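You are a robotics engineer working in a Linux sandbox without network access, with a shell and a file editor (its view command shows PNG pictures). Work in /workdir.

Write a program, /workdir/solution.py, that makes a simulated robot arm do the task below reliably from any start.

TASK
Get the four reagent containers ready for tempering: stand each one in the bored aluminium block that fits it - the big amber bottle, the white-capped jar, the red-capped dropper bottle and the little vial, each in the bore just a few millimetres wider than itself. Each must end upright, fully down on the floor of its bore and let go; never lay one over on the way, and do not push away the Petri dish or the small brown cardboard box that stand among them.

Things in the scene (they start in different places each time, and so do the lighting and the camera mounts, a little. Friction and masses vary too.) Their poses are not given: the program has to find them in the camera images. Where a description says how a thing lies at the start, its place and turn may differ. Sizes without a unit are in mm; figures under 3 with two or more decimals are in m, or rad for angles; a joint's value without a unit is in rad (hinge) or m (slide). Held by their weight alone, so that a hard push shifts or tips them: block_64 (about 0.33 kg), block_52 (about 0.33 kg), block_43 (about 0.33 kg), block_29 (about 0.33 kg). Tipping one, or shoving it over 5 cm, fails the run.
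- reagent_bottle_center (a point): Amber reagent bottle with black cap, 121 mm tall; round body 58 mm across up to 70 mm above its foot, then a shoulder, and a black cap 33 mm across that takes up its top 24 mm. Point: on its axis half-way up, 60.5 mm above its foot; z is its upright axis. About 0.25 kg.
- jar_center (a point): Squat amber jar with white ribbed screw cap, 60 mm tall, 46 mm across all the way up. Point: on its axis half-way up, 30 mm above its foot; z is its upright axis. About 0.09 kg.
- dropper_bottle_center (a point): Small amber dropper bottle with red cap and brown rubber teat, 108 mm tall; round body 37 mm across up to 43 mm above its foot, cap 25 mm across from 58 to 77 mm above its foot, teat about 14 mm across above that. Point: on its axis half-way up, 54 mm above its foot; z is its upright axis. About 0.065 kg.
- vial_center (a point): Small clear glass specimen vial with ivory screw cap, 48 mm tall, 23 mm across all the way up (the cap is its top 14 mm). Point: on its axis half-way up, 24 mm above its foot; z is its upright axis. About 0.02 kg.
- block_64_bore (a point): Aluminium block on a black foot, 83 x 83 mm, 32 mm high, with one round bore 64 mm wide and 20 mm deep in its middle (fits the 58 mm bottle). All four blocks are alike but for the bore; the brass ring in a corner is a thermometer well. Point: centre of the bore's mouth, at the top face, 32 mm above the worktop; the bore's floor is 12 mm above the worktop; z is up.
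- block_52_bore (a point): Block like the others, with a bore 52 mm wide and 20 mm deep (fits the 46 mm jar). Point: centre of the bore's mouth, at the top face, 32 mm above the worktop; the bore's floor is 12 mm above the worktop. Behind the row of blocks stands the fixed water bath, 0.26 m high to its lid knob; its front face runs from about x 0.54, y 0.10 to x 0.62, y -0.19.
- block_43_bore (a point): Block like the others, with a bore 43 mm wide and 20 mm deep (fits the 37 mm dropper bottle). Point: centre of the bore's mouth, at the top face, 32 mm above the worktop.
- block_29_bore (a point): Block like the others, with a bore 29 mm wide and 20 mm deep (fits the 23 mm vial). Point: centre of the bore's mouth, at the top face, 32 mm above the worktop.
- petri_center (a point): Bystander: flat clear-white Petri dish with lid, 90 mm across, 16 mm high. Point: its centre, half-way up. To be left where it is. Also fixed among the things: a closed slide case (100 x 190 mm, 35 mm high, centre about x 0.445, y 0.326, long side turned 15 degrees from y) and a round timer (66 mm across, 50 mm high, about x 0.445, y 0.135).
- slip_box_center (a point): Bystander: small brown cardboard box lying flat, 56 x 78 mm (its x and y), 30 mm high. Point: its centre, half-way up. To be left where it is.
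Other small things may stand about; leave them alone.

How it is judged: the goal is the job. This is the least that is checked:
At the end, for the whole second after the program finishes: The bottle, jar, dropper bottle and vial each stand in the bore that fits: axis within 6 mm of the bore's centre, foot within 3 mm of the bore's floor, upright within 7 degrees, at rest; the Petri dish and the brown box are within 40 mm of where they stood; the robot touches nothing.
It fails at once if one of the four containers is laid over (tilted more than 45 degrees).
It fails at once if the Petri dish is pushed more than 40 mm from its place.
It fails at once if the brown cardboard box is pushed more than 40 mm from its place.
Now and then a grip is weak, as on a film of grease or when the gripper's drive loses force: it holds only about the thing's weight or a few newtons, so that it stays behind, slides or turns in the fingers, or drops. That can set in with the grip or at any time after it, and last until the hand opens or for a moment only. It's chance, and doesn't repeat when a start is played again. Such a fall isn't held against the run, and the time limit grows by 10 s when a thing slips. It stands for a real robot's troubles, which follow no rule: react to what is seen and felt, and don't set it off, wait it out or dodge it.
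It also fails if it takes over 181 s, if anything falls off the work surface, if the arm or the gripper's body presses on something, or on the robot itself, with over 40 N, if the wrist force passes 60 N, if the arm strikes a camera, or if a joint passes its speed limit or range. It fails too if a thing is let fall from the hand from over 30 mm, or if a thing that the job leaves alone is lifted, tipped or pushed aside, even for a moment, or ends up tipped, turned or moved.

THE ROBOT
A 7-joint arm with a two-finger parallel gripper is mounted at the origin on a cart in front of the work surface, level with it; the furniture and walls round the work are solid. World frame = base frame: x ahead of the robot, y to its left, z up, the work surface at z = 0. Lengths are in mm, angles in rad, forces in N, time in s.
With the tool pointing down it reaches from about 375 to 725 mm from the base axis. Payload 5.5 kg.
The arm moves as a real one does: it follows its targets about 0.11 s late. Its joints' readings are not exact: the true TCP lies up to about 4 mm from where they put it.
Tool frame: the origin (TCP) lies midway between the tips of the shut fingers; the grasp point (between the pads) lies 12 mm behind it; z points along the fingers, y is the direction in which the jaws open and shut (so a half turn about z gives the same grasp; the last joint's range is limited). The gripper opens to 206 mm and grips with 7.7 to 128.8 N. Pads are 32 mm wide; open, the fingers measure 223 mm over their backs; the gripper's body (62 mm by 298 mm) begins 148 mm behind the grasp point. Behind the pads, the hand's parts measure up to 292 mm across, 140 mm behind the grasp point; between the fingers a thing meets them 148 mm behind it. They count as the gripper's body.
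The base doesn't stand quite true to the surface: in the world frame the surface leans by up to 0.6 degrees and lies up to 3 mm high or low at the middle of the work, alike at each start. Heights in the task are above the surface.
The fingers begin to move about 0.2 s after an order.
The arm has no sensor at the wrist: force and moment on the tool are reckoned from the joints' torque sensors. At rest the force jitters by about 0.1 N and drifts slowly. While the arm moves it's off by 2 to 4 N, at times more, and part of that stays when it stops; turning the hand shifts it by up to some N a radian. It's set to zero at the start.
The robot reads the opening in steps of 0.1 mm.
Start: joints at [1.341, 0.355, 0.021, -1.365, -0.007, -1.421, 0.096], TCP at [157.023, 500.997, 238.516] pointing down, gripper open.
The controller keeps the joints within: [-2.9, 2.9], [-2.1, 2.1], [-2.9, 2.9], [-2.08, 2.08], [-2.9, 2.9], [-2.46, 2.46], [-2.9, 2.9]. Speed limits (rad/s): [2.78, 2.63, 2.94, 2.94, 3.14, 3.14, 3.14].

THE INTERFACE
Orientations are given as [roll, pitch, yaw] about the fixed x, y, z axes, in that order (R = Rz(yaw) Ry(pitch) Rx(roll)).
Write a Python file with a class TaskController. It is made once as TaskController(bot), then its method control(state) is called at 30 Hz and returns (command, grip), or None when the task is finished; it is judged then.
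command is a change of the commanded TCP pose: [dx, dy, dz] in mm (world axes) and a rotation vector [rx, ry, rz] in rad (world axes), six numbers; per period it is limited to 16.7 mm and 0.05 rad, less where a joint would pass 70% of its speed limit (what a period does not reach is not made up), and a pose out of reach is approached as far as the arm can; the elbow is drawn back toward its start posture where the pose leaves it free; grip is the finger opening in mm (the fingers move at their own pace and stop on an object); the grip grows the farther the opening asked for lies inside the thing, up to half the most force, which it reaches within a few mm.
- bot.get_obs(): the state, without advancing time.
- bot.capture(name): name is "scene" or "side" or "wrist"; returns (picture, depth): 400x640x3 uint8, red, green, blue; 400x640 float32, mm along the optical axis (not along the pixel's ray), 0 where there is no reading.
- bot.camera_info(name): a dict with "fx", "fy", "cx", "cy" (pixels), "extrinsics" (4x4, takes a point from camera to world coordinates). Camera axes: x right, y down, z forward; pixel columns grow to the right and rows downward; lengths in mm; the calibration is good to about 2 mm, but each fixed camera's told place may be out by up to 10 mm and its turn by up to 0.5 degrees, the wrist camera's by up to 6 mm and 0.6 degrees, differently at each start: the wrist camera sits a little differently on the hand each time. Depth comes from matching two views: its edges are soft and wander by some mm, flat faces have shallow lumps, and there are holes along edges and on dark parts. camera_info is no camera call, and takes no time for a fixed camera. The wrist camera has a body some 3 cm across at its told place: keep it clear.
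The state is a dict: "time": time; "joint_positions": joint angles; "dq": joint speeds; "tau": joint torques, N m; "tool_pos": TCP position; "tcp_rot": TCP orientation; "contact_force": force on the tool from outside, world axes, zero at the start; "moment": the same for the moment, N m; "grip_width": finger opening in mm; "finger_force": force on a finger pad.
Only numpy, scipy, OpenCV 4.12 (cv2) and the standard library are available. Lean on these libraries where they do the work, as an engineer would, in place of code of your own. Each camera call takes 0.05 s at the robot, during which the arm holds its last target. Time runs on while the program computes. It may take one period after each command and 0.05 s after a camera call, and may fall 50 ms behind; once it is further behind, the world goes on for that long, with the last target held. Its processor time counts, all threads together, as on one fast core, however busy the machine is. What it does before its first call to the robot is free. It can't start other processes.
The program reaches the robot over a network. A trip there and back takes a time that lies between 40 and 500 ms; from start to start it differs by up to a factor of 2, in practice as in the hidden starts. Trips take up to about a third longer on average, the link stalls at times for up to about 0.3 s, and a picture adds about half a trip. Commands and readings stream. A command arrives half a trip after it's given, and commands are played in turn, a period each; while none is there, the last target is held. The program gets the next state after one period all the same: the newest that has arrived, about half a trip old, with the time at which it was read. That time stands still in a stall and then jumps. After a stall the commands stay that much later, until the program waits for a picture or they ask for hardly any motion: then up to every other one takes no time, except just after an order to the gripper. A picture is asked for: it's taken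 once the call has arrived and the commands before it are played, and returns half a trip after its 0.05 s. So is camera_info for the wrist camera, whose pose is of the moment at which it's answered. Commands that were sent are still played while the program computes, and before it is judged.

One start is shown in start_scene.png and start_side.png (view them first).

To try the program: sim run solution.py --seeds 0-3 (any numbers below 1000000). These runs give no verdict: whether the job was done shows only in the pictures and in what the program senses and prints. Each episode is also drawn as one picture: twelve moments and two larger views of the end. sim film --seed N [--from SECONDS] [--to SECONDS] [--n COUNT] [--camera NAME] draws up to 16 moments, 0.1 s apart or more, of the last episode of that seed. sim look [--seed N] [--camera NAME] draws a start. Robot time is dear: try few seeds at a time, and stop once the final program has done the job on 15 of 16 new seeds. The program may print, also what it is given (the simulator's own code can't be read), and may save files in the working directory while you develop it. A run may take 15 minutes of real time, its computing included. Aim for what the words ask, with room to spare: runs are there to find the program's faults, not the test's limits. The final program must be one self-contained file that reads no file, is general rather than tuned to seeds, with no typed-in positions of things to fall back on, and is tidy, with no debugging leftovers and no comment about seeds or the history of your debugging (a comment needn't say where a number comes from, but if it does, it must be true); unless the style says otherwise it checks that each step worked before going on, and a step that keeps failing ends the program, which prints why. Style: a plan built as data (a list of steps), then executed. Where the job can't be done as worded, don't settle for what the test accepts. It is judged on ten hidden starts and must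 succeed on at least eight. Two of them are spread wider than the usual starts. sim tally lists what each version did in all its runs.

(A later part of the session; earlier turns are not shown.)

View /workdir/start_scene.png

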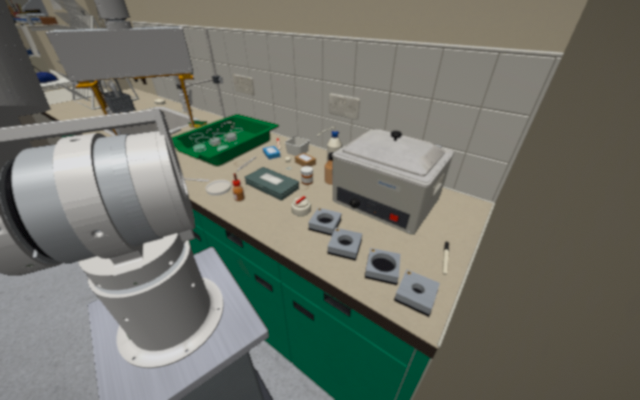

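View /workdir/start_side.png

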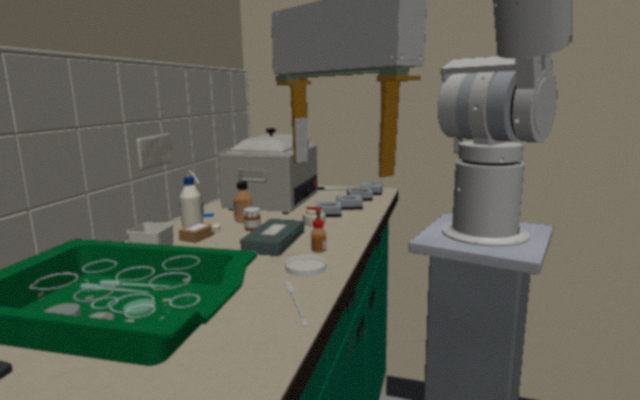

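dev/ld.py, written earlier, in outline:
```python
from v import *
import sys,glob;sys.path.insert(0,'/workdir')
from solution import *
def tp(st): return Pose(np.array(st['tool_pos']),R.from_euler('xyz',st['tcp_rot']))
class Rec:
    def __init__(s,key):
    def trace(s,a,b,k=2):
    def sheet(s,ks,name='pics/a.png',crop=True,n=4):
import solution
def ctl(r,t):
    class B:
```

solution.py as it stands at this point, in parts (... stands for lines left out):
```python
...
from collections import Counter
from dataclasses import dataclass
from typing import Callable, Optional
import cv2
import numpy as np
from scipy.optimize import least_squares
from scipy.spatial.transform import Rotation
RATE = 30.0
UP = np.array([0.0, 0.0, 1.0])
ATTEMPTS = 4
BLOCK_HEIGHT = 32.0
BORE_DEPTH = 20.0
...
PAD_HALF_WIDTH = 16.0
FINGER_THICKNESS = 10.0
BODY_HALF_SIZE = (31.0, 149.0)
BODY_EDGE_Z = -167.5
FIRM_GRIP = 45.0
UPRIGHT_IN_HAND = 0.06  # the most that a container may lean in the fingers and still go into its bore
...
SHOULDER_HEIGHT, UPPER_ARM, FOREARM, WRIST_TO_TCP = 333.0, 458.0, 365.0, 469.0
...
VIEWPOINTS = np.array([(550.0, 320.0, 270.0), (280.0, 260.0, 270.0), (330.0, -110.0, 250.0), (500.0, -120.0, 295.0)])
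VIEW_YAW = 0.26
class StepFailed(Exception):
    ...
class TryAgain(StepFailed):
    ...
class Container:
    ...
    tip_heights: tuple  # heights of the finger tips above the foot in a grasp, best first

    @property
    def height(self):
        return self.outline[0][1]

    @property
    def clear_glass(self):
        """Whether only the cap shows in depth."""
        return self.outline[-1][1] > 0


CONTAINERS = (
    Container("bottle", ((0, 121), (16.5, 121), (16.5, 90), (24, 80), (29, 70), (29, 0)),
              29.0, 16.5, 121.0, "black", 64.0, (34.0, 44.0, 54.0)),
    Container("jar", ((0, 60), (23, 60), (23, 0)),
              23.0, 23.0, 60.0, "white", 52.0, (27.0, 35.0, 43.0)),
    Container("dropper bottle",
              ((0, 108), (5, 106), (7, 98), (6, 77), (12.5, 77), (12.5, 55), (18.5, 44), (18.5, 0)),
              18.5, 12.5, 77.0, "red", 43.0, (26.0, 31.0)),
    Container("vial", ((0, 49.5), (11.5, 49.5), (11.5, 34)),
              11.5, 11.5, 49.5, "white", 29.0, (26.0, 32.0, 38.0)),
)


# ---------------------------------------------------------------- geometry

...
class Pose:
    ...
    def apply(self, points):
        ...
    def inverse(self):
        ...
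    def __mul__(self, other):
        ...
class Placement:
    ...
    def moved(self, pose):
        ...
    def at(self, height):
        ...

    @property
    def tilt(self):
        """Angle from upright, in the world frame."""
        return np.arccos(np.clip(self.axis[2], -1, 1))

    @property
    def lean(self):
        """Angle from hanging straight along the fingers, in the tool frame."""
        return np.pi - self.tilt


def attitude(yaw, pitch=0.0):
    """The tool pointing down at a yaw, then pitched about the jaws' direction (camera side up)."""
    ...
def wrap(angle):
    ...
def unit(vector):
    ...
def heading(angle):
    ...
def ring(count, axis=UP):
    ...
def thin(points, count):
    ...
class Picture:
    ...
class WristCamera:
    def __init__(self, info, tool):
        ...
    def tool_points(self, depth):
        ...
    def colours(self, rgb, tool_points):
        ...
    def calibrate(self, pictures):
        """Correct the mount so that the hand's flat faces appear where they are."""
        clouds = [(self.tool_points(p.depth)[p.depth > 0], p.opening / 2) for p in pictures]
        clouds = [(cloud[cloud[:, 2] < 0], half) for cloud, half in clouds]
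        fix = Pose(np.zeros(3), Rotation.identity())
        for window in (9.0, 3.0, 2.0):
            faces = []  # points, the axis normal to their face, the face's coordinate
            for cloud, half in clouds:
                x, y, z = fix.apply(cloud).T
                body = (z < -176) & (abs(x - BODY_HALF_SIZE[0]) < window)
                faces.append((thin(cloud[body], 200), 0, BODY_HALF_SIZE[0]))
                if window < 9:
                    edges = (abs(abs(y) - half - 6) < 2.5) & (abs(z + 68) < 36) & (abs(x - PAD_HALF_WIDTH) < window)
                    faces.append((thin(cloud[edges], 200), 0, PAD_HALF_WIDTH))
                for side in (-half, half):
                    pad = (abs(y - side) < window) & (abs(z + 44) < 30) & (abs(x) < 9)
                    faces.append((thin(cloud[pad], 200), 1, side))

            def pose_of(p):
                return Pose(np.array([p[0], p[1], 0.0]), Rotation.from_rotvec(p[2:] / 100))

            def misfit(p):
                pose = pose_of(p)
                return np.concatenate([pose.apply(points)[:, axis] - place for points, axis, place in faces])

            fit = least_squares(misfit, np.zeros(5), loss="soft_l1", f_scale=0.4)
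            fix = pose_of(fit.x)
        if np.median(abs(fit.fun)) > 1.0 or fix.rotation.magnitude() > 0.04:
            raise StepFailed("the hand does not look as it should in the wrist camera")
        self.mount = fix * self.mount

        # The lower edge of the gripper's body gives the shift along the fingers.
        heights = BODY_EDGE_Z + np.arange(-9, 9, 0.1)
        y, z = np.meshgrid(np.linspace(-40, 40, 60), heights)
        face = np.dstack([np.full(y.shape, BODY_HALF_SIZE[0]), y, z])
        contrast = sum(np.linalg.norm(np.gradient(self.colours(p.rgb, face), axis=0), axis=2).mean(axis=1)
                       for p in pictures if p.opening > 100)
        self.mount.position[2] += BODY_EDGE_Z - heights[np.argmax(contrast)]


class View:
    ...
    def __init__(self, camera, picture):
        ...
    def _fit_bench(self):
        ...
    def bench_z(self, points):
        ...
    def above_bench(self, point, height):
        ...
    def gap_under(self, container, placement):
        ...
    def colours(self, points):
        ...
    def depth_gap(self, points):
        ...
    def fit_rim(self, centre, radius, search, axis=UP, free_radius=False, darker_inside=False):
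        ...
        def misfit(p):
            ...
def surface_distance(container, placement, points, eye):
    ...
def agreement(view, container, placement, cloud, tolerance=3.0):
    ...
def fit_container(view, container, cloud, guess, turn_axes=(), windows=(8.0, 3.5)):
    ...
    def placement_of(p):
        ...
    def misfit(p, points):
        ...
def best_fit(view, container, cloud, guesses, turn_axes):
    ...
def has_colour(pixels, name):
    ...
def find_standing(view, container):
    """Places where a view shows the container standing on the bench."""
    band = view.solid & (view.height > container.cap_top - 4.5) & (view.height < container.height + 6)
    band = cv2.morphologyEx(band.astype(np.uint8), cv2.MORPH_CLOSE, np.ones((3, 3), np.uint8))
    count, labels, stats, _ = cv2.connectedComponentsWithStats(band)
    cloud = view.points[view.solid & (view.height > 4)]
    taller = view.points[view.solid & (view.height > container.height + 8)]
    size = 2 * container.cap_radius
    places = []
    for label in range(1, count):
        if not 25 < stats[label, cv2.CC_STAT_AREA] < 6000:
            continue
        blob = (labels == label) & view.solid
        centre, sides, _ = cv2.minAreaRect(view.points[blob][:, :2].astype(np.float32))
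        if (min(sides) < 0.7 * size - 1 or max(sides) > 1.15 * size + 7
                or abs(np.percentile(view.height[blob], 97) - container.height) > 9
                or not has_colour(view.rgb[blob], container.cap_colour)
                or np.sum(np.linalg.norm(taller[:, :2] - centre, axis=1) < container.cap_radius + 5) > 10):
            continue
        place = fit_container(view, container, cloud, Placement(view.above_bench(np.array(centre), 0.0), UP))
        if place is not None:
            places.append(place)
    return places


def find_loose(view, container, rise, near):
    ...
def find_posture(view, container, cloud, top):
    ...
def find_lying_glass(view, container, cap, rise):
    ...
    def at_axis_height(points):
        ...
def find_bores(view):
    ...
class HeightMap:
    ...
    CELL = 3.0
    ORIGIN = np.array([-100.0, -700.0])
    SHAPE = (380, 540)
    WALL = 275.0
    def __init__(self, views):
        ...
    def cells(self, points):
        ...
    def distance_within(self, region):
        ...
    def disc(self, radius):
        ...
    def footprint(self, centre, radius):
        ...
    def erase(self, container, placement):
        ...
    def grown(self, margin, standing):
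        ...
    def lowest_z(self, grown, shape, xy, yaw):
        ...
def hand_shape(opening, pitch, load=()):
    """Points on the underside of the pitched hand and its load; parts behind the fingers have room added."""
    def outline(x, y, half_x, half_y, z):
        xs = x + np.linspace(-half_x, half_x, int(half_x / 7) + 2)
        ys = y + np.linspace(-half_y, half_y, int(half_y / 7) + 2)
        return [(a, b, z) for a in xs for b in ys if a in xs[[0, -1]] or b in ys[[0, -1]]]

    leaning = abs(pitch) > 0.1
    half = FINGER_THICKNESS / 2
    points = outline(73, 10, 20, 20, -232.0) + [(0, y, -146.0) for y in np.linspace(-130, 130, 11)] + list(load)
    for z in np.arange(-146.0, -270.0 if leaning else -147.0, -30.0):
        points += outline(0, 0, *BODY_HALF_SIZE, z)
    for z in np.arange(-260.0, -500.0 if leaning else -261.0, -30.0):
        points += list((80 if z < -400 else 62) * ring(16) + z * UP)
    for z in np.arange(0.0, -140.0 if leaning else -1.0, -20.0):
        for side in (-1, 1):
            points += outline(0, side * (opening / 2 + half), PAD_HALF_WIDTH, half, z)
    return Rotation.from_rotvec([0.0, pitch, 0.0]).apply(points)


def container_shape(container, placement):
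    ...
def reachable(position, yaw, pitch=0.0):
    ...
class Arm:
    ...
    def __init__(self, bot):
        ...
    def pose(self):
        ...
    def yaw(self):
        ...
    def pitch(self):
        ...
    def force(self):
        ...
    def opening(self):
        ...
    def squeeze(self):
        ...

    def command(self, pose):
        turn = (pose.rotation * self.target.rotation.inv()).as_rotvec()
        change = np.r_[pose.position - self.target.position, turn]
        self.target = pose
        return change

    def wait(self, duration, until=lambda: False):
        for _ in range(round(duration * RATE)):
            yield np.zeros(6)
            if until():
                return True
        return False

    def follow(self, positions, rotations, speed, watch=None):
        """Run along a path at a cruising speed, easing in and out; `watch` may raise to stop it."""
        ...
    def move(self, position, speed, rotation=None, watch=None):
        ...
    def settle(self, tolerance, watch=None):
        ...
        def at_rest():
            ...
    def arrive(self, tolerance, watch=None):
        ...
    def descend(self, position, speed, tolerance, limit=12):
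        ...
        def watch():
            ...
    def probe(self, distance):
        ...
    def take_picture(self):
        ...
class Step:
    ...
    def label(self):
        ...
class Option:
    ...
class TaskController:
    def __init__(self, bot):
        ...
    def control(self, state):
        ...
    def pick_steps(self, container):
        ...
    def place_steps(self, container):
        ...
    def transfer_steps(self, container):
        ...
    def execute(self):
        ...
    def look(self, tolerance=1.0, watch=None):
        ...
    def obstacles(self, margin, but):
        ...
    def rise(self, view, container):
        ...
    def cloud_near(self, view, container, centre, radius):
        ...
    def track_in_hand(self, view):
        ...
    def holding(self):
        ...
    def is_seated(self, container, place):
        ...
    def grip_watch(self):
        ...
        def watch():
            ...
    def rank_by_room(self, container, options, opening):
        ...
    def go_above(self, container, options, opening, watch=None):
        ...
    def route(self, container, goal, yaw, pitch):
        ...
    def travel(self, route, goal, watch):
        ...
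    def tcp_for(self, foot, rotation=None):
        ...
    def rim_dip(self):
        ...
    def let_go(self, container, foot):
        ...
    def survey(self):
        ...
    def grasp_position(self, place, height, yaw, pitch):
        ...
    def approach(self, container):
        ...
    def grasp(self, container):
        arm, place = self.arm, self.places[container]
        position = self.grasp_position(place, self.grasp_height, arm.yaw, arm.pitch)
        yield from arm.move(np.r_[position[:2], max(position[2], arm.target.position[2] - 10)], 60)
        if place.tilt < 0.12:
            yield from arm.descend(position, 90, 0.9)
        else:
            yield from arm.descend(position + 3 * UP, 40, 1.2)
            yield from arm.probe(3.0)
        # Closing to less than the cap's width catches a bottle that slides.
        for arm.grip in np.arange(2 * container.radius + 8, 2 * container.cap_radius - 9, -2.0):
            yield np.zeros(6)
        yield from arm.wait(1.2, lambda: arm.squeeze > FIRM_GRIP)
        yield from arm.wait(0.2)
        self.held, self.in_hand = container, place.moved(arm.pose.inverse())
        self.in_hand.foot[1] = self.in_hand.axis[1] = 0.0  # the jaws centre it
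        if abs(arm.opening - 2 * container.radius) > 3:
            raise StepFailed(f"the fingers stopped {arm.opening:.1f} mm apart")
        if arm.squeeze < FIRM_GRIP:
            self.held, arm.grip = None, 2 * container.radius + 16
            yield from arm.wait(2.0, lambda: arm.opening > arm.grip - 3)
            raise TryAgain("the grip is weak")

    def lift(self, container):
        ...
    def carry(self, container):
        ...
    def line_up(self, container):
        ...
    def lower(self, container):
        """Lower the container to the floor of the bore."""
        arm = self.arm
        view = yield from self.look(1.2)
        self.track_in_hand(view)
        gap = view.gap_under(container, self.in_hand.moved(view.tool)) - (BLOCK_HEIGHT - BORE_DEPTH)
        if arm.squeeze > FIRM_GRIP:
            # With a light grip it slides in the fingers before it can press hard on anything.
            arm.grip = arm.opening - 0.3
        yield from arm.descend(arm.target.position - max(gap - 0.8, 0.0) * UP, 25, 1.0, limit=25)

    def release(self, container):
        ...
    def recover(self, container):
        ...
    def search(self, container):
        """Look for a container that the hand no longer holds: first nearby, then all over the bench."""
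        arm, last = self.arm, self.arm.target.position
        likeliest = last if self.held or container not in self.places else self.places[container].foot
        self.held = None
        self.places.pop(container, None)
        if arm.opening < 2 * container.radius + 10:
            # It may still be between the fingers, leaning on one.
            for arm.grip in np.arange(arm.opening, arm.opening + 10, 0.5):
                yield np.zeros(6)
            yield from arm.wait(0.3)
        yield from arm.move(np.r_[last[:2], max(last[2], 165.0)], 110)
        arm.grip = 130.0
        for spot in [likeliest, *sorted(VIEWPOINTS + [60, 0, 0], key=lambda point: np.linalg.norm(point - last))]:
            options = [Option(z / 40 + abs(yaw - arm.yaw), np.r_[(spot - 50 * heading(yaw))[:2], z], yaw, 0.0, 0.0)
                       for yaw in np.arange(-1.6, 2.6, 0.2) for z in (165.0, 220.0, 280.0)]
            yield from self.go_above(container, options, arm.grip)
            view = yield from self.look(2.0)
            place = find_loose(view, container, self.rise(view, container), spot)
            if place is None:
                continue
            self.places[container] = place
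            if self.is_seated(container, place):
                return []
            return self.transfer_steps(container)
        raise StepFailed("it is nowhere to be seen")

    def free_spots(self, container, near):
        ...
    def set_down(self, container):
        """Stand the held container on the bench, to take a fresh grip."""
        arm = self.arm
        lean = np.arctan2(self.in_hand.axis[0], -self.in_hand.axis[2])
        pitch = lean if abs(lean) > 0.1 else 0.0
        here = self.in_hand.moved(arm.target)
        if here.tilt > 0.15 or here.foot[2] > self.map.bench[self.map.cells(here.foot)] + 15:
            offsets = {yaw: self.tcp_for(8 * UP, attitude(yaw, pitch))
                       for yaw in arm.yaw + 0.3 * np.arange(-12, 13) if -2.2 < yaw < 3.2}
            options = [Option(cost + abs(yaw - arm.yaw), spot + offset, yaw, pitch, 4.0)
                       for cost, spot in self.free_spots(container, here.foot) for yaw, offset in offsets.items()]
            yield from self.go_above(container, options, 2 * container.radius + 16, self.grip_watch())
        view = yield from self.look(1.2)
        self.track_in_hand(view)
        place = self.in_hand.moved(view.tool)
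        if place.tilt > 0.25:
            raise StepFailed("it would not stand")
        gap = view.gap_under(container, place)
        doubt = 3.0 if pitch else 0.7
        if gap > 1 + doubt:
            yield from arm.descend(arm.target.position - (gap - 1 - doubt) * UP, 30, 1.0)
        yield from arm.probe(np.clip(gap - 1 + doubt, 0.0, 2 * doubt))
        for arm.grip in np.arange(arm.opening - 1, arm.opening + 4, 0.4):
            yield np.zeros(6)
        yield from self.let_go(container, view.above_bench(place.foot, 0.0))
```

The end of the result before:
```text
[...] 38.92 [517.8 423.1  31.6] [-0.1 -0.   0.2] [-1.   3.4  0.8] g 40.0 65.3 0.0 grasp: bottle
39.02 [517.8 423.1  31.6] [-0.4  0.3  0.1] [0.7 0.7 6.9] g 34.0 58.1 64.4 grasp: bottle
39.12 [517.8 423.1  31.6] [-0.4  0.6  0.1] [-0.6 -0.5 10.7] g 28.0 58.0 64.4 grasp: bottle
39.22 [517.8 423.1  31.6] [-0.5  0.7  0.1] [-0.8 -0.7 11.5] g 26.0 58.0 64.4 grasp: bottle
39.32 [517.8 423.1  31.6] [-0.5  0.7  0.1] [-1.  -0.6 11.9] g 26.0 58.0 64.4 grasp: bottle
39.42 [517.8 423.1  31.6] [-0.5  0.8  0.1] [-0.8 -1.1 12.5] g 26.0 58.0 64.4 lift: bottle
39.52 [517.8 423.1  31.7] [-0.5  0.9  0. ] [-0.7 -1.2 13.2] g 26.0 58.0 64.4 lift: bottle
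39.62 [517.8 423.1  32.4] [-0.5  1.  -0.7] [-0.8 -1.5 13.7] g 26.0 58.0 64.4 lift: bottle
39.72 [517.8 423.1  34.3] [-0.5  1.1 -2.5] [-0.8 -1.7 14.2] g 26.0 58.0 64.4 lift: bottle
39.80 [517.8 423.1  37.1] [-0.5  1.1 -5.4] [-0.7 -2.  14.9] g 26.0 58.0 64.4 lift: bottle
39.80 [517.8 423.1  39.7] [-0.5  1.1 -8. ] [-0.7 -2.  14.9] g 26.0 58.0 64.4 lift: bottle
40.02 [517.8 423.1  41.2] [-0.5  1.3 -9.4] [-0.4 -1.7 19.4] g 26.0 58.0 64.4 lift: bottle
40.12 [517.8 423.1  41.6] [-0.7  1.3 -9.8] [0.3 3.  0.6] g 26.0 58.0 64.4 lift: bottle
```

```bash
cd /workdir; python3 - <<'E'
s=open('solution.py').read()
def rep(a,b):
    global s
    assert s.count(a)==1,a
    s=s.replace(a,b)
rep('''    def wait(self, duration, until=lambda: False):
        for _ in range(round(duration * RATE)):
            yield np.zeros(6)
''','''    def hold(self):
        """The command to stay put. The servo winds up against anything hard, so give way to a push from below."""
        relief = 0.1 if self.force[2] > 13 else 0.0
        return self.command(Pose(self.target.position + relief * UP, self.target.rotation))

    def set_grip(self, openings):
        """Ask for each opening in turn, one a period."""
        for self.grip in openings:
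            yield self.hold()

    def wait(self, duration, until=lambda: False):
        for _ in range(round(duration * RATE)):
            yield self.hold()
''')
rep("""        for arm.grip in np.arange(2 * container.radius + 8, 2 * container.cap_radius - 9, -2.0):
            yield np.zeros(6)
""","""        yield from arm.set_grip(np.arange(2 * container.radius + 8, 2 * container.cap_radius - 9, -2.0))
""")
rep("""            for arm.grip in np.arange(arm.opening, arm.opening + 10, 0.5):
                yield np.zeros(6)
""","""            yield from arm.set_grip(np.arange(arm.opening, arm.opening + 10, 0.5))
""")
rep("""        for arm.grip in np.arange(arm.opening - 1, arm.opening + 4, 0.4):
            yield np.zeros(6)
""","""        yield from arm.set_grip(np.arange(arm.opening - 1, arm.opening + 4, 0.4))
""")
rep("""        yield from arm.descend(arm.target.position - max(gap - 0.8, 0.0) * UP, 25, 1.0, limit=25)
""","""        if gap > 1.2:
            try:
                yield from arm.descend(arm.target.position - (gap - 0.8) * UP, 25, 1.0, limit=18)
            except StepFailed as reason:
                raise TryAgain(reason)
""")
rep("(80 if z < -400 else 62)","(80 if z < -400 else 45)")
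rep("""axis=2).mean(axis=1)
                       for p in pictures if p.opening > 100)""","""axis=2).mean(axis=1)
                       for p in pictures)""")
rep("""        if place is not None:
            places.append(place)
""","""        if place is not None and abs(view.gap_under(container, place)) < 5:
            around = cloud[np.linalg.norm(cloud[:, :2] - place.foot[:2], axis=1) < container.radius + 5]
            if agreement(view, container, place, around) > 0.6:
                places.append(place)
""")
open('solution.py','w').write(s)
E
cat > dev/t15.py <<'E'
from ld import *
import os
o=solution.agreement;L=[]
def ag(v,c,p,cl,*a):x=o(v,c,p,cl,*a);L.append((c.name[:3],round(float(x),2)));return x
solution.agreement=ag
for key in ('1206','1207','1296','1297','1299','1300','1329','1337','1667','1670','2101','2297'):
    r=Rec(key);L.clear();n=4 if int(key)<1400 else 5
    f=[[len(find_standing(View(r.cam,p),k)) for k in CONTAINERS] for p in r.pics[:n]]
    print(key,np.sum(f,0),sorted(L))
E
python3 dev/t15.py; sed -n '/^class Arm/,$p' solution.py
```

```text
1206 [3 2 2 2] [('bot', 0.94), ('bot', 0.97), ('bot', 0.97), ('dro', 0.96), ('dro', 0.96), ('jar', 0.95), ('jar', 0.96), ('via', 0.91), ('via', 0.92)]
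1207 [2 3 2 2] [('bot', 0.97), ('bot', 0.97), ('dro', 0.95), ('dro', 0.96), ('jar', 0.94), ('jar', 0.95), ('jar', 0.97), ('via', 0.9), ('via', 0.93)]
1296 [2 3 1 2] [('bot', 0.95), ('bot', 0.96), ('dro', 0.96), ('jar', 0.93), ('jar', 0.95), ('jar', 0.96), ('via', 0.89), ('via', 0.9)]
1297 [2 1 2 2] [('bot', 0.96), ('bot', 0.97), ('dro', 0.93), ('dro', 0.96), ('jar', 0.95), ('via', 0.89), ('via', 0.93)]
1299 [3 1 1 3] [('bot', 0.94), ('bot', 0.96), ('bot', 0.96), ('dro', 0.96), ('jar', 0.95), ('via', 0.92), ('via', 0.93), ('via', 0.95)]
1300 [3 2 0 2] [('bot', 0.94), ('bot', 0.95), ('bot', 0.96), ('jar', 0.95), ('jar', 0.97), ('via', 0.88), ('via', 0.94)]
1329 [2 3 0 1] [('bot', 0.96), ('bot', 0.96), ('jar', 0.94), ('jar', 0.96), ('jar', 0.96), ('via', 0.92)]
1337 [2 1 2 3] [('bot', 0.96), ('bot', 0.97), ('dro', 0.93), ('dro', 0.95), ('jar', 0.95), ('via', 0.9), ('via', 0.9), ('via', 0.91)]
1667 [3 3 1 2] [('bot', 0.92), ('bot', 0.94), ('bot', 0.97), ('dro', 0.9), ('jar', 0.96), ('jar', 0.96), ('jar', 0.97), ('via', 0.88), ('via', 0.9)]
1670 [2 3 2 2] [('bot', 0.95), ('bot', 0.97), ('dro', 0.91), ('dro', 0.92), ('jar', 0.95), ('jar', 0.95), ('jar', 0.96), ('via', 0.9), ('via', 0.94)]
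2101 [2 3 2 2] [('bot', 0.96), ('bot', 0.96), ('dro', 0.92), ('dro', 0.94), ('jar', 0.94), ('jar', 0.95), ('jar', 0.95), ('via', 0.89), ('via', 0.93)]
2297 [2 3 2 3] [('bot', 0.96), ('bot', 0.97), ('dro', 0.94), ('dro', 0.96), ('jar', 0.93), ('jar', 0.94), ('jar', 0.96), ('via', 0.87), ('via', 0.9), ('via', 0.91)]
class Arm:
    """Motions as generators that yield one command per control period."""

    def __init__(self, bot):
        self.bot = bot
        self.state = bot.get_obs()
        self.target = self.pose
        self.grip = self.opening

    @property
    def pose(self):
        return Pose(np.array(self.state["tool_pos"], float), Rotation.from_euler("xyz", self.state["tcp_rot"]))

    @property
    def yaw(self):
        """Yaw of the target, unwrapped about the direction in which the arm reaches."""
        bearing = np.arctan2(self.target.position[1], self.target.position[0])
        across = self.target.rotation.apply([0, 1, 0])
        return bearing + wrap(np.arctan2(across[0], -across[1]) - bearing)

    @property
    def pitch(self):
        return np.arcsin(self.target.rotation.apply([1, 0, 0])[2])

    @property
    def force(self):
        return np.array(self.state["contact_force"], float)

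    @property
    def opening(self):
        return float(self.state["grip_width"])

    @property
    def squeeze(self):
        return float(self.state["finger_force"])

    def command(self, pose):
        turn = (pose.rotation * self.target.rotation.inv()).as_rotvec()
        change = np.r_[pose.position - self.target.position, turn]
        self.target = pose
        return change

    def hold(self):
        """The command to stay put. The servo winds up against anything hard, so give way to a push from below."""
        relief = 0.1 if self.force[2] > 13 else 0.0
        return self.command(Pose(self.target.position + relief * UP, self.target.rotation))

    def set_grip(self, openings):
        """Ask for each opening in turn, one a period."""
        for self.grip in openings:
            yield self.hold()

    def wait(self, duration, until=lambda: False):
        for _ in range(round(duration * RATE)):
            yield self.hold()
            if until():
                return True
        return False

    def follow(self, positions, rotations, speed, watch=None):
        """Run along a path at a cruising speed, easing in and out; `watch` may raise to stop it."""
        turns = (rotations[1:] * rotations[:-1].inv()).as_rotvec()
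        lengths = np.linalg.norm(np.diff(positions, axis=0), axis=1)
        times = np.r_[0, np.cumsum(np.hypot(lengths / speed, np.linalg.norm(turns, axis=1)) + 1e-6)]
        ramp = np.hanning(round(min(0.8, 0.2 + 0.8 * np.sqrt(times[-1])) * RATE))
        progress = np.cumsum(np.convolve(np.ones(int(times[-1] * RATE) + 1), ramp))
        for place in np.interp(progress / progress[-1] * times[-1], times, np.arange(len(times))):
            i = min(int(place), len(turns) - 1)
            if watch:
                watch()
            yield self.command(Pose(positions[i] + (place - i) * (positions[i + 1] - positions[i]),
                                    Rotation.from_rotvec((place - i) * turns[i]) * rotations[i]))

    def move(self, position, speed, rotation=None, watch=None):
        start = self.target
        rotations = Rotation.concatenate([start.rotation, start.rotation if rotation is None else rotation])
        yield from self.follow(np.array([start.position, position]), rotations, speed, watch)

    def settle(self, tolerance, watch=None):
        """Wait until the arm rests at its target; returns whether it does."""
        recent = {}

        def at_rest():
            if watch:
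                watch()
            now, position = self.state["time"], self.pose.position
            recent[now] = position
            window = np.array([p for time, p in recent.items() if time > now - 0.17])
            return (now - min(recent) > 0.16 and len(window) > 2 and np.ptp(window, axis=0).max() < 0.5 * tolerance
                    and np.linalg.norm(position - self.target.position) < tolerance)
        return (yield from self.wait(1.6, at_rest))

    def arrive(self, tolerance, watch=None):
        """Settle, and make up for motion that the robot's own limits cut off."""
        for _ in range(3):
            settled = yield from self.settle(tolerance, watch)
            goal, actual = self.target, self.pose
            near = settled or np.linalg.norm(goal.position - actual.position) < 2.0
            if near and (goal.rotation * actual.rotation.inv()).magnitude() < 0.02:
                return
            if np.abs(self.state["dq"]).max() < 0.01 and np.linalg.norm(self.force) < 12:
                self.target = actual
                yield from self.move(goal.position, 60, goal.rotation, watch)
        raise StepFailed("the arm does not reach its target")

    def descend(self, position, speed, tolerance, limit=12):
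        """Move down through what should be free space, and back off if it is not."""
        start, rest = self.target.position, self.force

        def watch():
            if np.linalg.norm(self.force - rest) > limit:
                raise StepFailed("the hand met something on the way down")
        try:
            yield from self.move(position, speed, watch=watch)
            yield from self.arrive(tolerance, watch)
        except StepFailed:
            for _ in range(4):
                yield self.command(Pose(self.target.position + 2 * UP, self.target.rotation))
            yield from self.move(start, speed)
            raise

    def probe(self, distance):
        """Creep down until something is felt; returns whether it was.

        The arm is stiff and its readings come late, so the target is never put more than
        a fraction of a mm beyond where the arm was last reported: that bounds the force.
        """
        rest, rotation = self.force[2], self.target.rotation
        x, y, z = self.target.position
        lag, end = self.pose.position[2] - z, z - distance
        waited = 0.0
        for _ in range(round((2 + distance) * RATE)):
            reported = self.pose.position[2] - lag
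            if self.force[2] - rest > 4:
                yield self.command(Pose(np.array([x, y, reported + 0.3]), rotation))
                return True
            if z == end:
                waited += 1 / RATE
                if reported < end + 0.3 or waited > 0.8:
                    return False
            z = max(end, min(z, max(z - 0.2, reported - 0.9)))
            yield self.command(Pose(np.array([x, y, z]), rotation))
        return True

    def take_picture(self):
        rgb, depth = self.bot.capture("wrist")
        self.state = self.bot.get_obs()
        return Picture(rgb, depth, self.pose, self.opening)


# ---------------------------------------------------------------- the task

@dataclass
class Step:
    action: Callable
    container: Optional[Container] = None

    @property
    def label(self):
        name = self.action.__name__.replace("_", " ")
        return f"{name}: {self.container.name}" if self.container else name


@dataclass
class Option:
    """A pose in which the hand could work, and how far above it the hand stops first."""
    cost: float
    position: np.ndarray
    yaw: float
    pitch: float
    hover: float
    grasp_height: float = 0.0


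class TaskController:
    def __init__(self, bot):
        self.bot = bot
        self.arm = Arm(bot)
        self.camera = None
        self.pictures = []
        self.map = None
        self.places = {}      # container -> its Placement in the world
        self.mouths = {}      # container -> centre of its bore's mouth
        self.grasp_height = 0.0
        self.held = None      # the container in the hand
        self.in_hand = None   # its Placement in the tool frame
        self.failed = None    # the step that failed last
        self.failures = Counter()
        self.plan = [Step(self.survey)]
        self.commands = self.execute()

    def control(self, state):
        self.arm.state = state
        command = next(self.commands, None)
        return None if command is None else (command, self.arm.grip)

    # ---- the plan and its execution

    def pick_steps(self, container):
        return [Step(action, container) for action in (self.approach, self.grasp, self.lift)]

    def place_steps(self, container):
        return [Step(action, container) for action in (self.carry, self.line_up, self.lower, self.release)]

    def transfer_steps(self, container):
        return self.pick_steps(container) + self.place_steps(container)

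    def execute(self):
        """Run the plan. A step may return further steps, which then come next."""
        while self.plan:
            step = self.plan.pop(0)
            try:
                further = yield from (step.action(step.container) if step.container else step.action())
                self.plan[:0] = further or []
            except StepFailed as reason:
                self.failed = step
                self.failures[step.label] += 1
                print(f"{self.arm.state['time']:.1f} s: step '{step.label}' failed: {reason}")
                if self.failures[step.label] >= ATTEMPTS:
                    print(f"Giving up: step '{step.label}' keeps failing.")
                    return
                if step.container is None or (isinstance(reason, TryAgain) and self.failures[step.label] % 2):
                    self.plan.insert(0, step)
                else:
                    others = [later for later in self.plan if later.container is not step.container]
                    self.plan = [Step(self.recover, step.container)] + others
        print(f"{self.arm.state['time']:.1f} s: all four containers stand in their bores")

    # ---- seeing

    def look(self, tolerance=1.0, watch=None):
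        yield from self.arm.arrive(tolerance, watch)
        return View(self.camera, self.arm.take_picture())

    def obstacles(self, margin, but):
        return self.map.grown(margin, [(c, place) for c, place in self.places.items() if c is not but])

    def rise(self, view, container):
        """How far each pixel lies above the mapped things and the other containers."""
        known = self.obstacles(6, container) - self.map.bench
        return view.height - known[self.map.cells(view.points)]

    def cloud_near(self, view, container, centre, radius):
        cloud = view.points[view.solid & (self.rise(view, container) > 5)]
        return cloud[np.linalg.norm(cloud - centre, axis=1) < radius]

    def track_in_hand(self, view):
        """Update where the held container sits in the fingers; returns whether it has moved there."""
        if not self.holding():
            raise StepFailed("it is no longer in the fingers")
        container, before, tool = self.held, self.in_hand, view.tool
        across = tool.rotation.apply([0, 1, 0])
        cloud = self.cloud_near(view, container, tool.position, container.height + 10)
        cloud = cloud[abs((cloud - tool.position) @ across) < container.radius - 1]
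        seen = fit_container(view, container, cloud, before.moved(tool), [across]) if len(cloud) else None
        enough = 0.7 if container.clear_glass else 0.85
        if len(cloud) > 25 and (seen is None or agreement(view, container, seen, cloud) < enough):
            pivot = np.array([before.foot[0] * (before.lean < 0.1), 0.0, -10.0])
            axes = [np.array([np.sin(lean), 0.0, -np.cos(lean)]) for lean in np.linspace(-1.5, 1.5, 13)]
            guesses = [before] + [Placement(pivot - height * axis, axis) for axis in axes
                                  for height in np.arange(30.0, container.height + 10, 6.0)]
            seen = best_fit(view, container, cloud, [guess.moved(tool) for guess in guesses], [across])
        if seen is None:
            raise StepFailed("it is not to be seen in the fingers")
        axis = tool.rotation.apply(before.axis)
        turned = np.arccos(min(1.0, seen.axis @ axis)) > (0.14 if container.clear_glass else 0.07)
        if not turned:
            # So small a turn is within the noise, and leaving it out steadies the fit.
            guess = Placement(seen.at(container.cap_top) - container.cap_top * axis, axis)
            seen = fit_container(view, container, cloud, guess) or guess
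        self.in_hand = seen.moved(tool.inverse())
        return turned or np.linalg.norm(self.in_hand.foot - before.foot) > 4

    def holding(self):
        """Whether the fingers press on something as wide as the held container's body or cap."""
        if self.held is None or self.arm.opening < self.arm.grip + 0.1:
            return False
        return min(abs(self.arm.opening - 2 * radius) for radius in (self.held.radius, self.held.cap_radius)) < 2.5

    def is_seated(self, container, place):
        offset = place.foot - self.mouths[container] + BORE_DEPTH * UP
        return place.tilt < 0.1 and np.linalg.norm(offset[:2]) < 6 and abs(offset[2]) < 3

    def grip_watch(self):
        """A watch that raises when the fingers' opening or force departs from what it is now."""
        opening, squeeze = self.arm.opening, self.arm.squeeze

        def watch():
            if abs(self.arm.opening - opening) > 2.5 or self.arm.squeeze < 0.5 * squeeze:
                raise StepFailed("the grip gave way")
        return watch

    # ---- moving among the things

    def rank_by_room(self, container, options, opening):
        """The options that are in reach and clear, those that best trade cost for room first."""
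        costs, positions, yaws, pitches = (np.array([getattr(option, name) for option in options])
< truncated lines 310-389 >
...)

    def let_go(self, container, foot):
        """Open the fingers about the container standing at `foot`, and rise clear of it."""
        arm = self.arm
        arm.grip = 2 * container.radius + 16
        if not (yield from arm.wait(2.0, lambda: arm.opening > arm.grip - 3)):
            raise StepFailed("the fingers do not open")
        self.held = None
        self.places[container] = Placement(foot, UP)
        yield from arm.move(np.r_[arm.target.position[:2], foot[2] + container.height + 28], 110)

    # ---- the steps

    def survey(self):
        """Calibrate the camera, map the bench, and plan the transfers."""
        arm = self.arm
        if self.camera is None:
            self.camera = WristCamera(self.bot.camera_info("wrist"), arm.pose)
            self.pictures.append(arm.take_picture())
        arm.grip = 130.0
        repeats = self.failures["survey"]
        for viewpoint in VIEWPOINTS[::-1 if repeats % 2 else 1] + repeats * np.array([15.0, 35.0, 0.0]):
            yield from arm.move(viewpoint, 330, attitude(VIEW_YAW))
            yield from arm.arrive(2.5)
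            self.pictures.append(arm.take_picture())
        self.camera.calibrate(self.pictures)
        views = [View(self.camera, picture) for picture in self.pictures]
        self.map = HeightMap(views)
        bores = [(np.linalg.norm(mouth - view.eye), mouth, size) for view in views for mouth, size in find_bores(view)]
        for container in CONTAINERS:
            sightings = [(np.linalg.norm(place.foot[:2] - view.eye[:2]), place) for view in views
                         for place in find_standing(view, container) if np.linalg.norm(place.foot) < 790]
            fitting = [bore for bore in bores if abs(bore[2] + 1 - container.bore) < 4]
            if not sightings or not fitting:
                raise StepFailed(f"the {container.name} or its bore is not in sight")
            self.places[container] = min(sightings, key=lambda sighting: sighting[0])[1]
            self.mouths[container] = min(fitting, key=lambda bore: bore[0])[1]
            self.map.erase(container, self.places[container])
        # The farthest block is filled first, so that nothing is carried over a filled one.
        start = np.mean([place.foot for place in self.places.values()], axis=0)
        order = sorted(CONTAINERS, key=lambda container: -np.linalg.norm(self.mouths[container] - start))
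        return [step for container in order for step in self.transfer_steps(container)]

    def grasp_position(self, place, height, yaw, pitch):
        """The TCP position for holding a container at a height along its axis."""
        if place.tilt < 0.12:
            return place.at(height)
        position = place.at(height + 10) + attitude(yaw, pitch).apply([0, 0, 10])
        corner = PAD_HALF_WIDTH * abs(np.sin(pitch))
        position[2] = max(position[2], self.map.bench[self.map.cells(position)] + corner + 5)
        return position

    def approach(self, container):
        """Bring the open hand above the container and find it exactly."""
        arm, place = self.arm, self.places[container]
        if place.tilt < 0.12:
            bearing = np.arctan2(place.foot[1], place.foot[0])
            yaws = bearing + np.linspace(-2.6, 2.6, 101)
            angles = [(0.5 * abs(yaw - 0.6), yaw, 0.0) for yaw in yaws]
            angles += [(30.0, yaw, pitch) for yaw in yaws[::4] for pitch in (-0.25, 0.25)]  # as a last resort
        else:
            # The jaws go across the container; the hand leans toward its top, so that it can be stood up.
            direction = np.arctan2(place.axis[1], place.axis[0])
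            angles = [(4 * abs(lean - place.tilt / 2), direction + half_turns * np.pi, -lean * (-1) ** half_turns)
                      for half_turns in (-1, 0, 1) for lean in np.arange(0.0, 1.1, 0.15)
                      if place.tilt - 1.15 < lean < place.tilt]
        top = place.at(container.height)[2] + container.radius * np.sin(place.tilt)
        options = []
        for cost, yaw, pitch in angles:
            for rank, height in enumerate(container.tip_heights):
                position = self.grasp_position(place, height, yaw, pitch)
                hover = top + 24 + PAD_HALF_WIDTH * abs(pitch) - position[2]
                options.append(Option(cost + 2.5 * rank, position, yaw, pitch, hover, height))
        wide, narrow = 2 * container.radius + 26, 2 * container.radius + 12
        arm.grip = wide if self.rank_by_room(container, options, wide) else narrow
        self.grasp_height = (yield from self.go_above(container, options, arm.grip)).grasp_height
        view = yield from self.look()
        cloud = self.cloud_near(view, container, place.at(container.height / 2), container.height / 2 + 25)
        turn_axes = np.eye(3) if place.tilt > 0.12 and not container.clear_glass else ()
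        seen = fit_container(view, container, cloud, place, turn_axes, (12.0, 6.0, 3.5)) if len(cloud) else None
        if seen is None or agreement(view, container, seen, cloud) < 0.5:
            raise StepFailed("it is not where it was seen")
        self.places[container] = seen

    def grasp(self, container):
        arm, place = self.arm, self.places[container]
        position = self.grasp_position(place, self.grasp_height, arm.yaw, arm.pitch)
        yield from arm.move(np.r_[position[:2], max(position[2], arm.target.position[2] - 10)], 60)
        if place.tilt < 0.12:
            yield from arm.descend(position, 90, 0.9)
        else:
            yield from arm.descend(position + 3 * UP, 40, 1.2)
            yield from arm.probe(3.0)
        # Closing to less than the cap's width catches a bottle that slides.
        yield from arm.set_grip(np.arange(2 * container.radius + 8, 2 * container.cap_radius - 9, -2.0))
        yield from arm.wait(1.2, lambda: arm.squeeze > FIRM_GRIP)
        yield from arm.wait(0.2)
        self.held, self.in_hand = container, place.moved(arm.pose.inverse())
        self.in_hand.foot[1] = self.in_hand.axis[1] = 0.0  # the jaws centre it
        if abs(arm.opening - 2 * container.radius) > 3:
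            raise StepFailed(f"the fingers stopped {arm.opening:.1f} mm apart")
        if arm.squeeze < FIRM_GRIP:
            self.held, arm.grip = None, 2 * container.radius + 16
            yield from arm.wait(2.0, lambda: arm.opening > arm.grip - 3)
            raise TryAgain("the grip is weak")

    def lift(self, container):
        """Lift a little and check that the container came along. One taken aslant is stood up and taken anew."""
        watch = self.grip_watch()
        yield from self.arm.move(self.arm.target.position + 10 * UP, 40, watch=watch)
        if self.track_in_hand((yield from self.look(1.5, watch))):
            raise StepFailed("it moved in the fingers")
        if self.in_hand.lean > UPRIGHT_IN_HAND:
            return [Step(self.set_down, container)] + self.pick_steps(container)
        return []

    def carry(self, container):
        """Bring the container above its bore, the hand turned so that there is room to go down."""
        arm, mouth = self.arm, self.mouths[container]
        yaws = np.r_[arm.yaw, np.arctan2(mouth[1], mouth[0]) + np.linspace(-2.6, 2.6, 101)]
        foot = mouth - (BORE_DEPTH - 3) * UP
        options = [Option(0.5 * abs(yaw - arm.yaw), self.tcp_for(foot, attitude(yaw)), yaw, 0.0, BORE_DEPTH + 13)
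                   for yaw in yaws]
        yield from self.go_above(container, options, 2 * container.radius + 16, self.grip_watch())

    def line_up(self, container):
        """Centre the container on the bore by sight, and feel it in past the rim."""
        arm = self.arm
        for _ in range(3):
            view = yield from self.look(0.9)
            self.track_in_hand(view)
            if self.in_hand.lean > UPRIGHT_IN_HAND:
                raise StepFailed("it has turned in the fingers")
            mouth, foot = view.above_bench(self.mouths[container], BLOCK_HEIGHT), view.tool.apply(self.in_hand.foot)
            if foot[2] < mouth[2] - 4:
                return  # it has slid into the bore
            for search in (6.0, 2.5):
                mouth, _, share = view.fit_rim(mouth, container.bore / 2 - 0.3, search, darker_inside=True)
            if share < 0.15:
                yield from arm.move(self.tcp_for(self.mouths[container] + 25 * UP), 40)
                raise TryAgain("the bore's rim is not in sight")
            self.mouths[container] = mouth
            centred = arm.target.position + mouth - foot
            if np.linalg.norm((mouth - foot)[:2]) < 1.0 and foot[2] < mouth[2] + 9:
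                break
            yield from arm.move(centred + 7 * UP, 40)
        yield from arm.descend(centred + (2 + self.rim_dip()) * UP, 20, 0.9)
        if (yield from arm.probe(4.0)):
            yield from arm.move(arm.target.position + 12 * UP, 40)
            raise TryAgain("it met the block")

    def lower(self, container):
        """Lower the container to the floor of the bore."""
        arm = self.arm
        view = yield from self.look(1.2)
        self.track_in_hand(view)
        gap = view.gap_under(container, self.in_hand.moved(view.tool)) - (BLOCK_HEIGHT - BORE_DEPTH)
        if arm.squeeze > FIRM_GRIP:
            # With a light grip it slides in the fingers before it can press hard on anything.
            arm.grip = arm.opening - 0.3
        if gap > 1.2:
            try:
                yield from arm.descend(arm.target.position - (gap - 0.8) * UP, 25, 1.0, limit=18)
            except StepFailed as reason:
                raise TryAgain(reason)

    def release(self, container):
        """Let go, and check by sight that the container stands on the floor of its bore."""
        yield from self.let_go(container, self.mouths[container] - BORE_DEPTH * UP)
        view = yield from self.look(2.0)
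        place = self.places[container]
        self.mouths[container] = view.above_bench(place.foot, BLOCK_HEIGHT)
        cloud = self.cloud_near(view, container, place.at(container.height / 2), container.height / 2 + 20)
        seen = fit_container(view, container, cloud, place) if len(cloud) else None
        if seen is None or agreement(view, container, seen, cloud) < 0.65 or not self.is_seated(container, seen):
            raise StepFailed("it does not stand in its bore")

    def recover(self, container):
        """Find out what has become of the container, and plan from there."""
        arm = self.arm
        yield from arm.wait(0.4)
        yield from arm.settle(2.0)
        if self.holding():
            view = yield from self.look(1.5)
            try:
                moved = self.track_in_hand(view)
            except StepFailed:
                return [Step(self.search, container)]
            secure = not moved and arm.squeeze > FIRM_GRIP
            at_bore = np.linalg.norm((arm.target.position - self.mouths[container])[:2]) < 40
            if self.failed.action == self.carry and self.in_hand.lean < UPRIGHT_IN_HAND and (secure or at_bore):
                return self.place_steps(container)
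            return [Step(self.set_down, container)] + self.transfer_steps(container)
        return [Step(self.search, container)]

    def search(self, container):
        """Look for a container that the hand no longer holds: first nearby, then all over the bench."""
        arm, last = self.arm, self.arm.target.position
        likeliest = last if self.held or container not in self.places else self.places[container].foot
        self.held = None
        self.places.pop(container, None)
        if arm.opening < 2 * container.radius + 10:
            # It may still be between the fingers, leaning on one.
            yield from arm.set_grip(np.arange(arm.opening, arm.opening + 10, 0.5))
            yield from arm.wait(0.3)
        yield from arm.move(np.r_[last[:2], max(last[2], 165.0)], 110)
        arm.grip = 130.0
        for spot in [likeliest, *sorted(VIEWPOINTS + [60, 0, 0], key=lambda point: np.linalg.norm(point - last))]:
            options = [Option(z / 40 + abs(yaw - arm.yaw), np.r_[(spot - 50 * heading(yaw))[:2], z], yaw, 0.0, 0.0)
                       for yaw in np.arange(-1.6, 2.6, 0.2) for z in (165.0, 220.0, 280.0)]
            yield from self.go_above(container, options, arm.grip)
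            view = yield from self.look(2.0)
            place = find_loose(view, container, self.rise(view, container), spot)
            if place is None:
                continue
            self.places[container] = place
            if self.is_seated(container, place):
                return []
            return self.transfer_steps(container)
        raise StepFailed("it is nowhere to be seen")

    def free_spots(self, container, near):
        """Clear patches of bench on which the container could stand, with a cost for each, best first."""
        spots = near + np.stack(np.meshgrid(*[np.arange(-400.0, 401.0, 20.0)] * 2, [0.0]), axis=-1).reshape(-1, 3)
        cells = self.map.cells(spots)
        spots[:, 2] = self.map.bench[cells]
        free = self.obstacles(0, container) - self.map.bench < 3
        room = np.minimum(self.map.distance_within(free), self.map.inland - 25)[cells] - container.radius
        usable = (room > 6) & reachable(spots + 30 * UP, np.zeros(len(spots)))
        costs = np.linalg.norm(spots - near, axis=1)[usable] / 50 + 40 / np.minimum(room[usable], 45)
        return [(costs[i], spots[usable][i]) for i in np.argsort(costs)[:120]]

    def set_down(self, container):
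        """Stand the held container on the bench, to take a fresh grip."""
        arm = self.arm
        lean = np.arctan2(self.in_hand.axis[0], -self.in_hand.axis[2])
        pitch = lean if abs(lean) > 0.1 else 0.0
        here = self.in_hand.moved(arm.target)
        if here.tilt > 0.15 or here.foot[2] > self.map.bench[self.map.cells(here.foot)] + 15:
            offsets = {yaw: self.tcp_for(8 * UP, attitude(yaw, pitch))
                       for yaw in arm.yaw + 0.3 * np.arange(-12, 13) if -2.2 < yaw < 3.2}
            options = [Option(cost + abs(yaw - arm.yaw), spot + offset, yaw, pitch, 4.0)
                       for cost, spot in self.free_spots(container, here.foot) for yaw, offset in offsets.items()]
            yield from self.go_above(container, options, 2 * container.radius + 16, self.grip_watch())
        view = yield from self.look(1.2)
        self.track_in_hand(view)
        place = self.in_hand.moved(view.tool)
        if place.tilt > 0.25:
            raise StepFailed("it would not stand")
        gap = view.gap_under(container, place)
        doubt = 3.0 if pitch else 0.7
        if gap > 1 + doubt:
            yield from arm.descend(arm.target.position - (gap - 1 - doubt) * UP, 30, 1.0)
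        yield from arm.probe(np.clip(gap - 1 + doubt, 0.0, 2 * doubt))
        yield from arm.set_grip(np.arange(arm.opening - 1, arm.opening + 4, 0.4))
        yield from self.let_go(container, view.above_bench(place.foot, 0.0))
```

```bash
cd /workdir; python3 - <<'E'
s=open('solution.py').read()
def rep(a,b,n=1):
    global s
    assert s.count(a)==n,(a,s.count(a))
    s=s.replace(a,b)
rep("place, around) > 0.6:","place, around) > 0.75:")
rep("""        foot = mouth - (BORE_DEPTH - 3) * UP
        options = [Option(0.5 * abs(yaw - arm.yaw), self.tcp_for(foot, attitude(yaw)), yaw, 0.0, BORE_DEPTH + 13)
""","""        foot = np.r_[mouth[:2], self.map.bench[self.map.cells(mouth)] + BLOCK_HEIGHT - BORE_DEPTH + 4]
        options = [Option(0.5 * abs(yaw - arm.yaw), self.tcp_for(foot, attitude(yaw)), yaw, 0.0, BORE_DEPTH + 12)
""")
rep("place.tilt < 0.12","place.standing",3)
rep("turn_axes = np.eye(3) if place.tilt > 0.12 and not container.clear_glass else ()","turn_axes = () if place.standing or container.clear_glass else np.eye(3)")
rep('''    @property
    def lean(self):''','''    @property
    def standing(self):
        return self.tilt < 0.12

    @property
    def lean(self):''')
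rep("2 * container.radius + 16","container.release_opening",4)
rep('''    @property
    def clear_glass(self):''','''    @property
    def release_opening(self):
        return 2 * self.radius + 16

    @property
    def clear_glass(self):''')
rep('''    def grasp(self, container):
''','''    def grasp(self, container):
        """Go down round the container and close; check the width and the force of the grip."""
''')
rep("    def rise(self, view, container):","    def rise(self, view, container):")
rep("""            self.plan[:0] = further or []""","""            self.plan[:0] = further or []""")
rep("""                if step.container is None or (isinstance(reason, TryAgain) and self.failures[step.label] % 2):
""","""                repeatable = isinstance(reason, TryAgain) and self.failures[step.label] % 2  # but not twice running
                if step.container is None or repeatable:
""")
rep("""    Container("vial",""","""    # The depth camera reads the vial's top a little above its stated height.
    Container("vial",""")
open('solution.py','w').write(s)
E
awk 'length>120' solution.py; python3 -m pyflakes solution.py 2>&1|head; wc -l solution.py; sim run solution.py --seeds 100-107
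```

```text
1223 solution.py
seed 100: ran (114.61 s, 2.25 s of it while the program computed)
  peaks (forces smoothed over 0.04 s; joint_speed as a share of its limit): {'wrist_N': 13.48, 'joint_speed': 0.38}
  printed:
    96.0 s: step 'grasp: dropper bottle' failed: the grip is weak
    113.3 s: all four containers stand in their bores
seed 101: ran (118.84 s, 2.01 s of it while the program computed)
  peaks (forces smoothed over 0.04 s; joint_speed as a share of its limit): {'wrist_N': 4.99, 'joint_speed': 0.37}
  printed:
    103.8 s: step 'carry: jar' failed: the grip gave way
    117.5 s: all four containers stand in their bores
seed 102: ran (115.05 s, 2.29 s of it while the program computed)
  peaks (forces smoothed over 0.04 s; joint_speed as a share of its limit): {'wrist_N': 11.75, 'joint_speed': 0.37}
  printed:
    113.7 s: all four containers stand in their bores
seed 103: ran (119.74 s, 2.08 s of it while the program computed)
  peaks (forces smoothed over 0.04 s; joint_speed as a share of its limit): {'wrist_N': 27.66, 'joint_speed': 0.36}
  printed:
    36.1 s: step 'lower: jar' failed: the hand met something on the way down
    66.4 s: step 'lower: bottle' failed: the hand met something on the way down
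    118.4 s: all four containers stand in their bores
seed 104: ran (117.54 s, 2.18 s of it while the program computed)
  peaks (forces smoothed over 0.04 s; joint_speed as a share of its limit): {'wrist_N': 4.52, 'joint_speed': 0.39}
  printed:
    46.0 s: step 'grasp: jar' failed: the grip is weak
    116.2 s: all four containers stand in their bores
seed 105: ran (112.09 s, 2.1 s of it while the program computed)
  peaks (forces smoothed over 0.04 s; joint_speed as a share of its limit): {'wrist_N': 5.76, 'joint_speed': 0.36}
  printed:
    110.7 s: all four containers stand in their bores
seed 106: ran (131.53 s, 2.19 s of it while the program computed)
  peaks (forces smoothed over 0.04 s; joint_speed as a share of its limit): {'wrist_N': 12.21, 'joint_speed': 0.39}
  printed:
    23.8 s: step 'carry: dropper bottle' failed: the grip gave way
    54.6 s: step 'lift: jar' failed: the grip gave way
    130.1 s: all four containers stand in their bores
seed 107: ran (114.33 s, 2.37 s of it while the program computed)
  peaks (forces smoothed over 0.04 s; joint_speed as a share of its limit): {'wrist_N': 4.78, 'joint_speed': 0.36}
  printed:
    113.0 s: all four containers stand in their bores
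seed 100 drawn, picture: /workdir/pics/film_33_100.png
seed 101 drawn, picture: /workdir/pics/film_33_101.png
seed 102 drawn, picture: /workdir/pics/film_33_102.png
seed 103 drawn, picture: /workdir/pics/film_33_103.png
seed 104 drawn, picture: /workdir/pics/film_33_104.png
seed 105 drawn, picture: /workdir/pics/film_33_105.png
seed 106 drawn, picture: /workdir/pics/film_33_106.png
seed 107 drawn, picture: /workdir/pics/film_33_107.png
8 run
```

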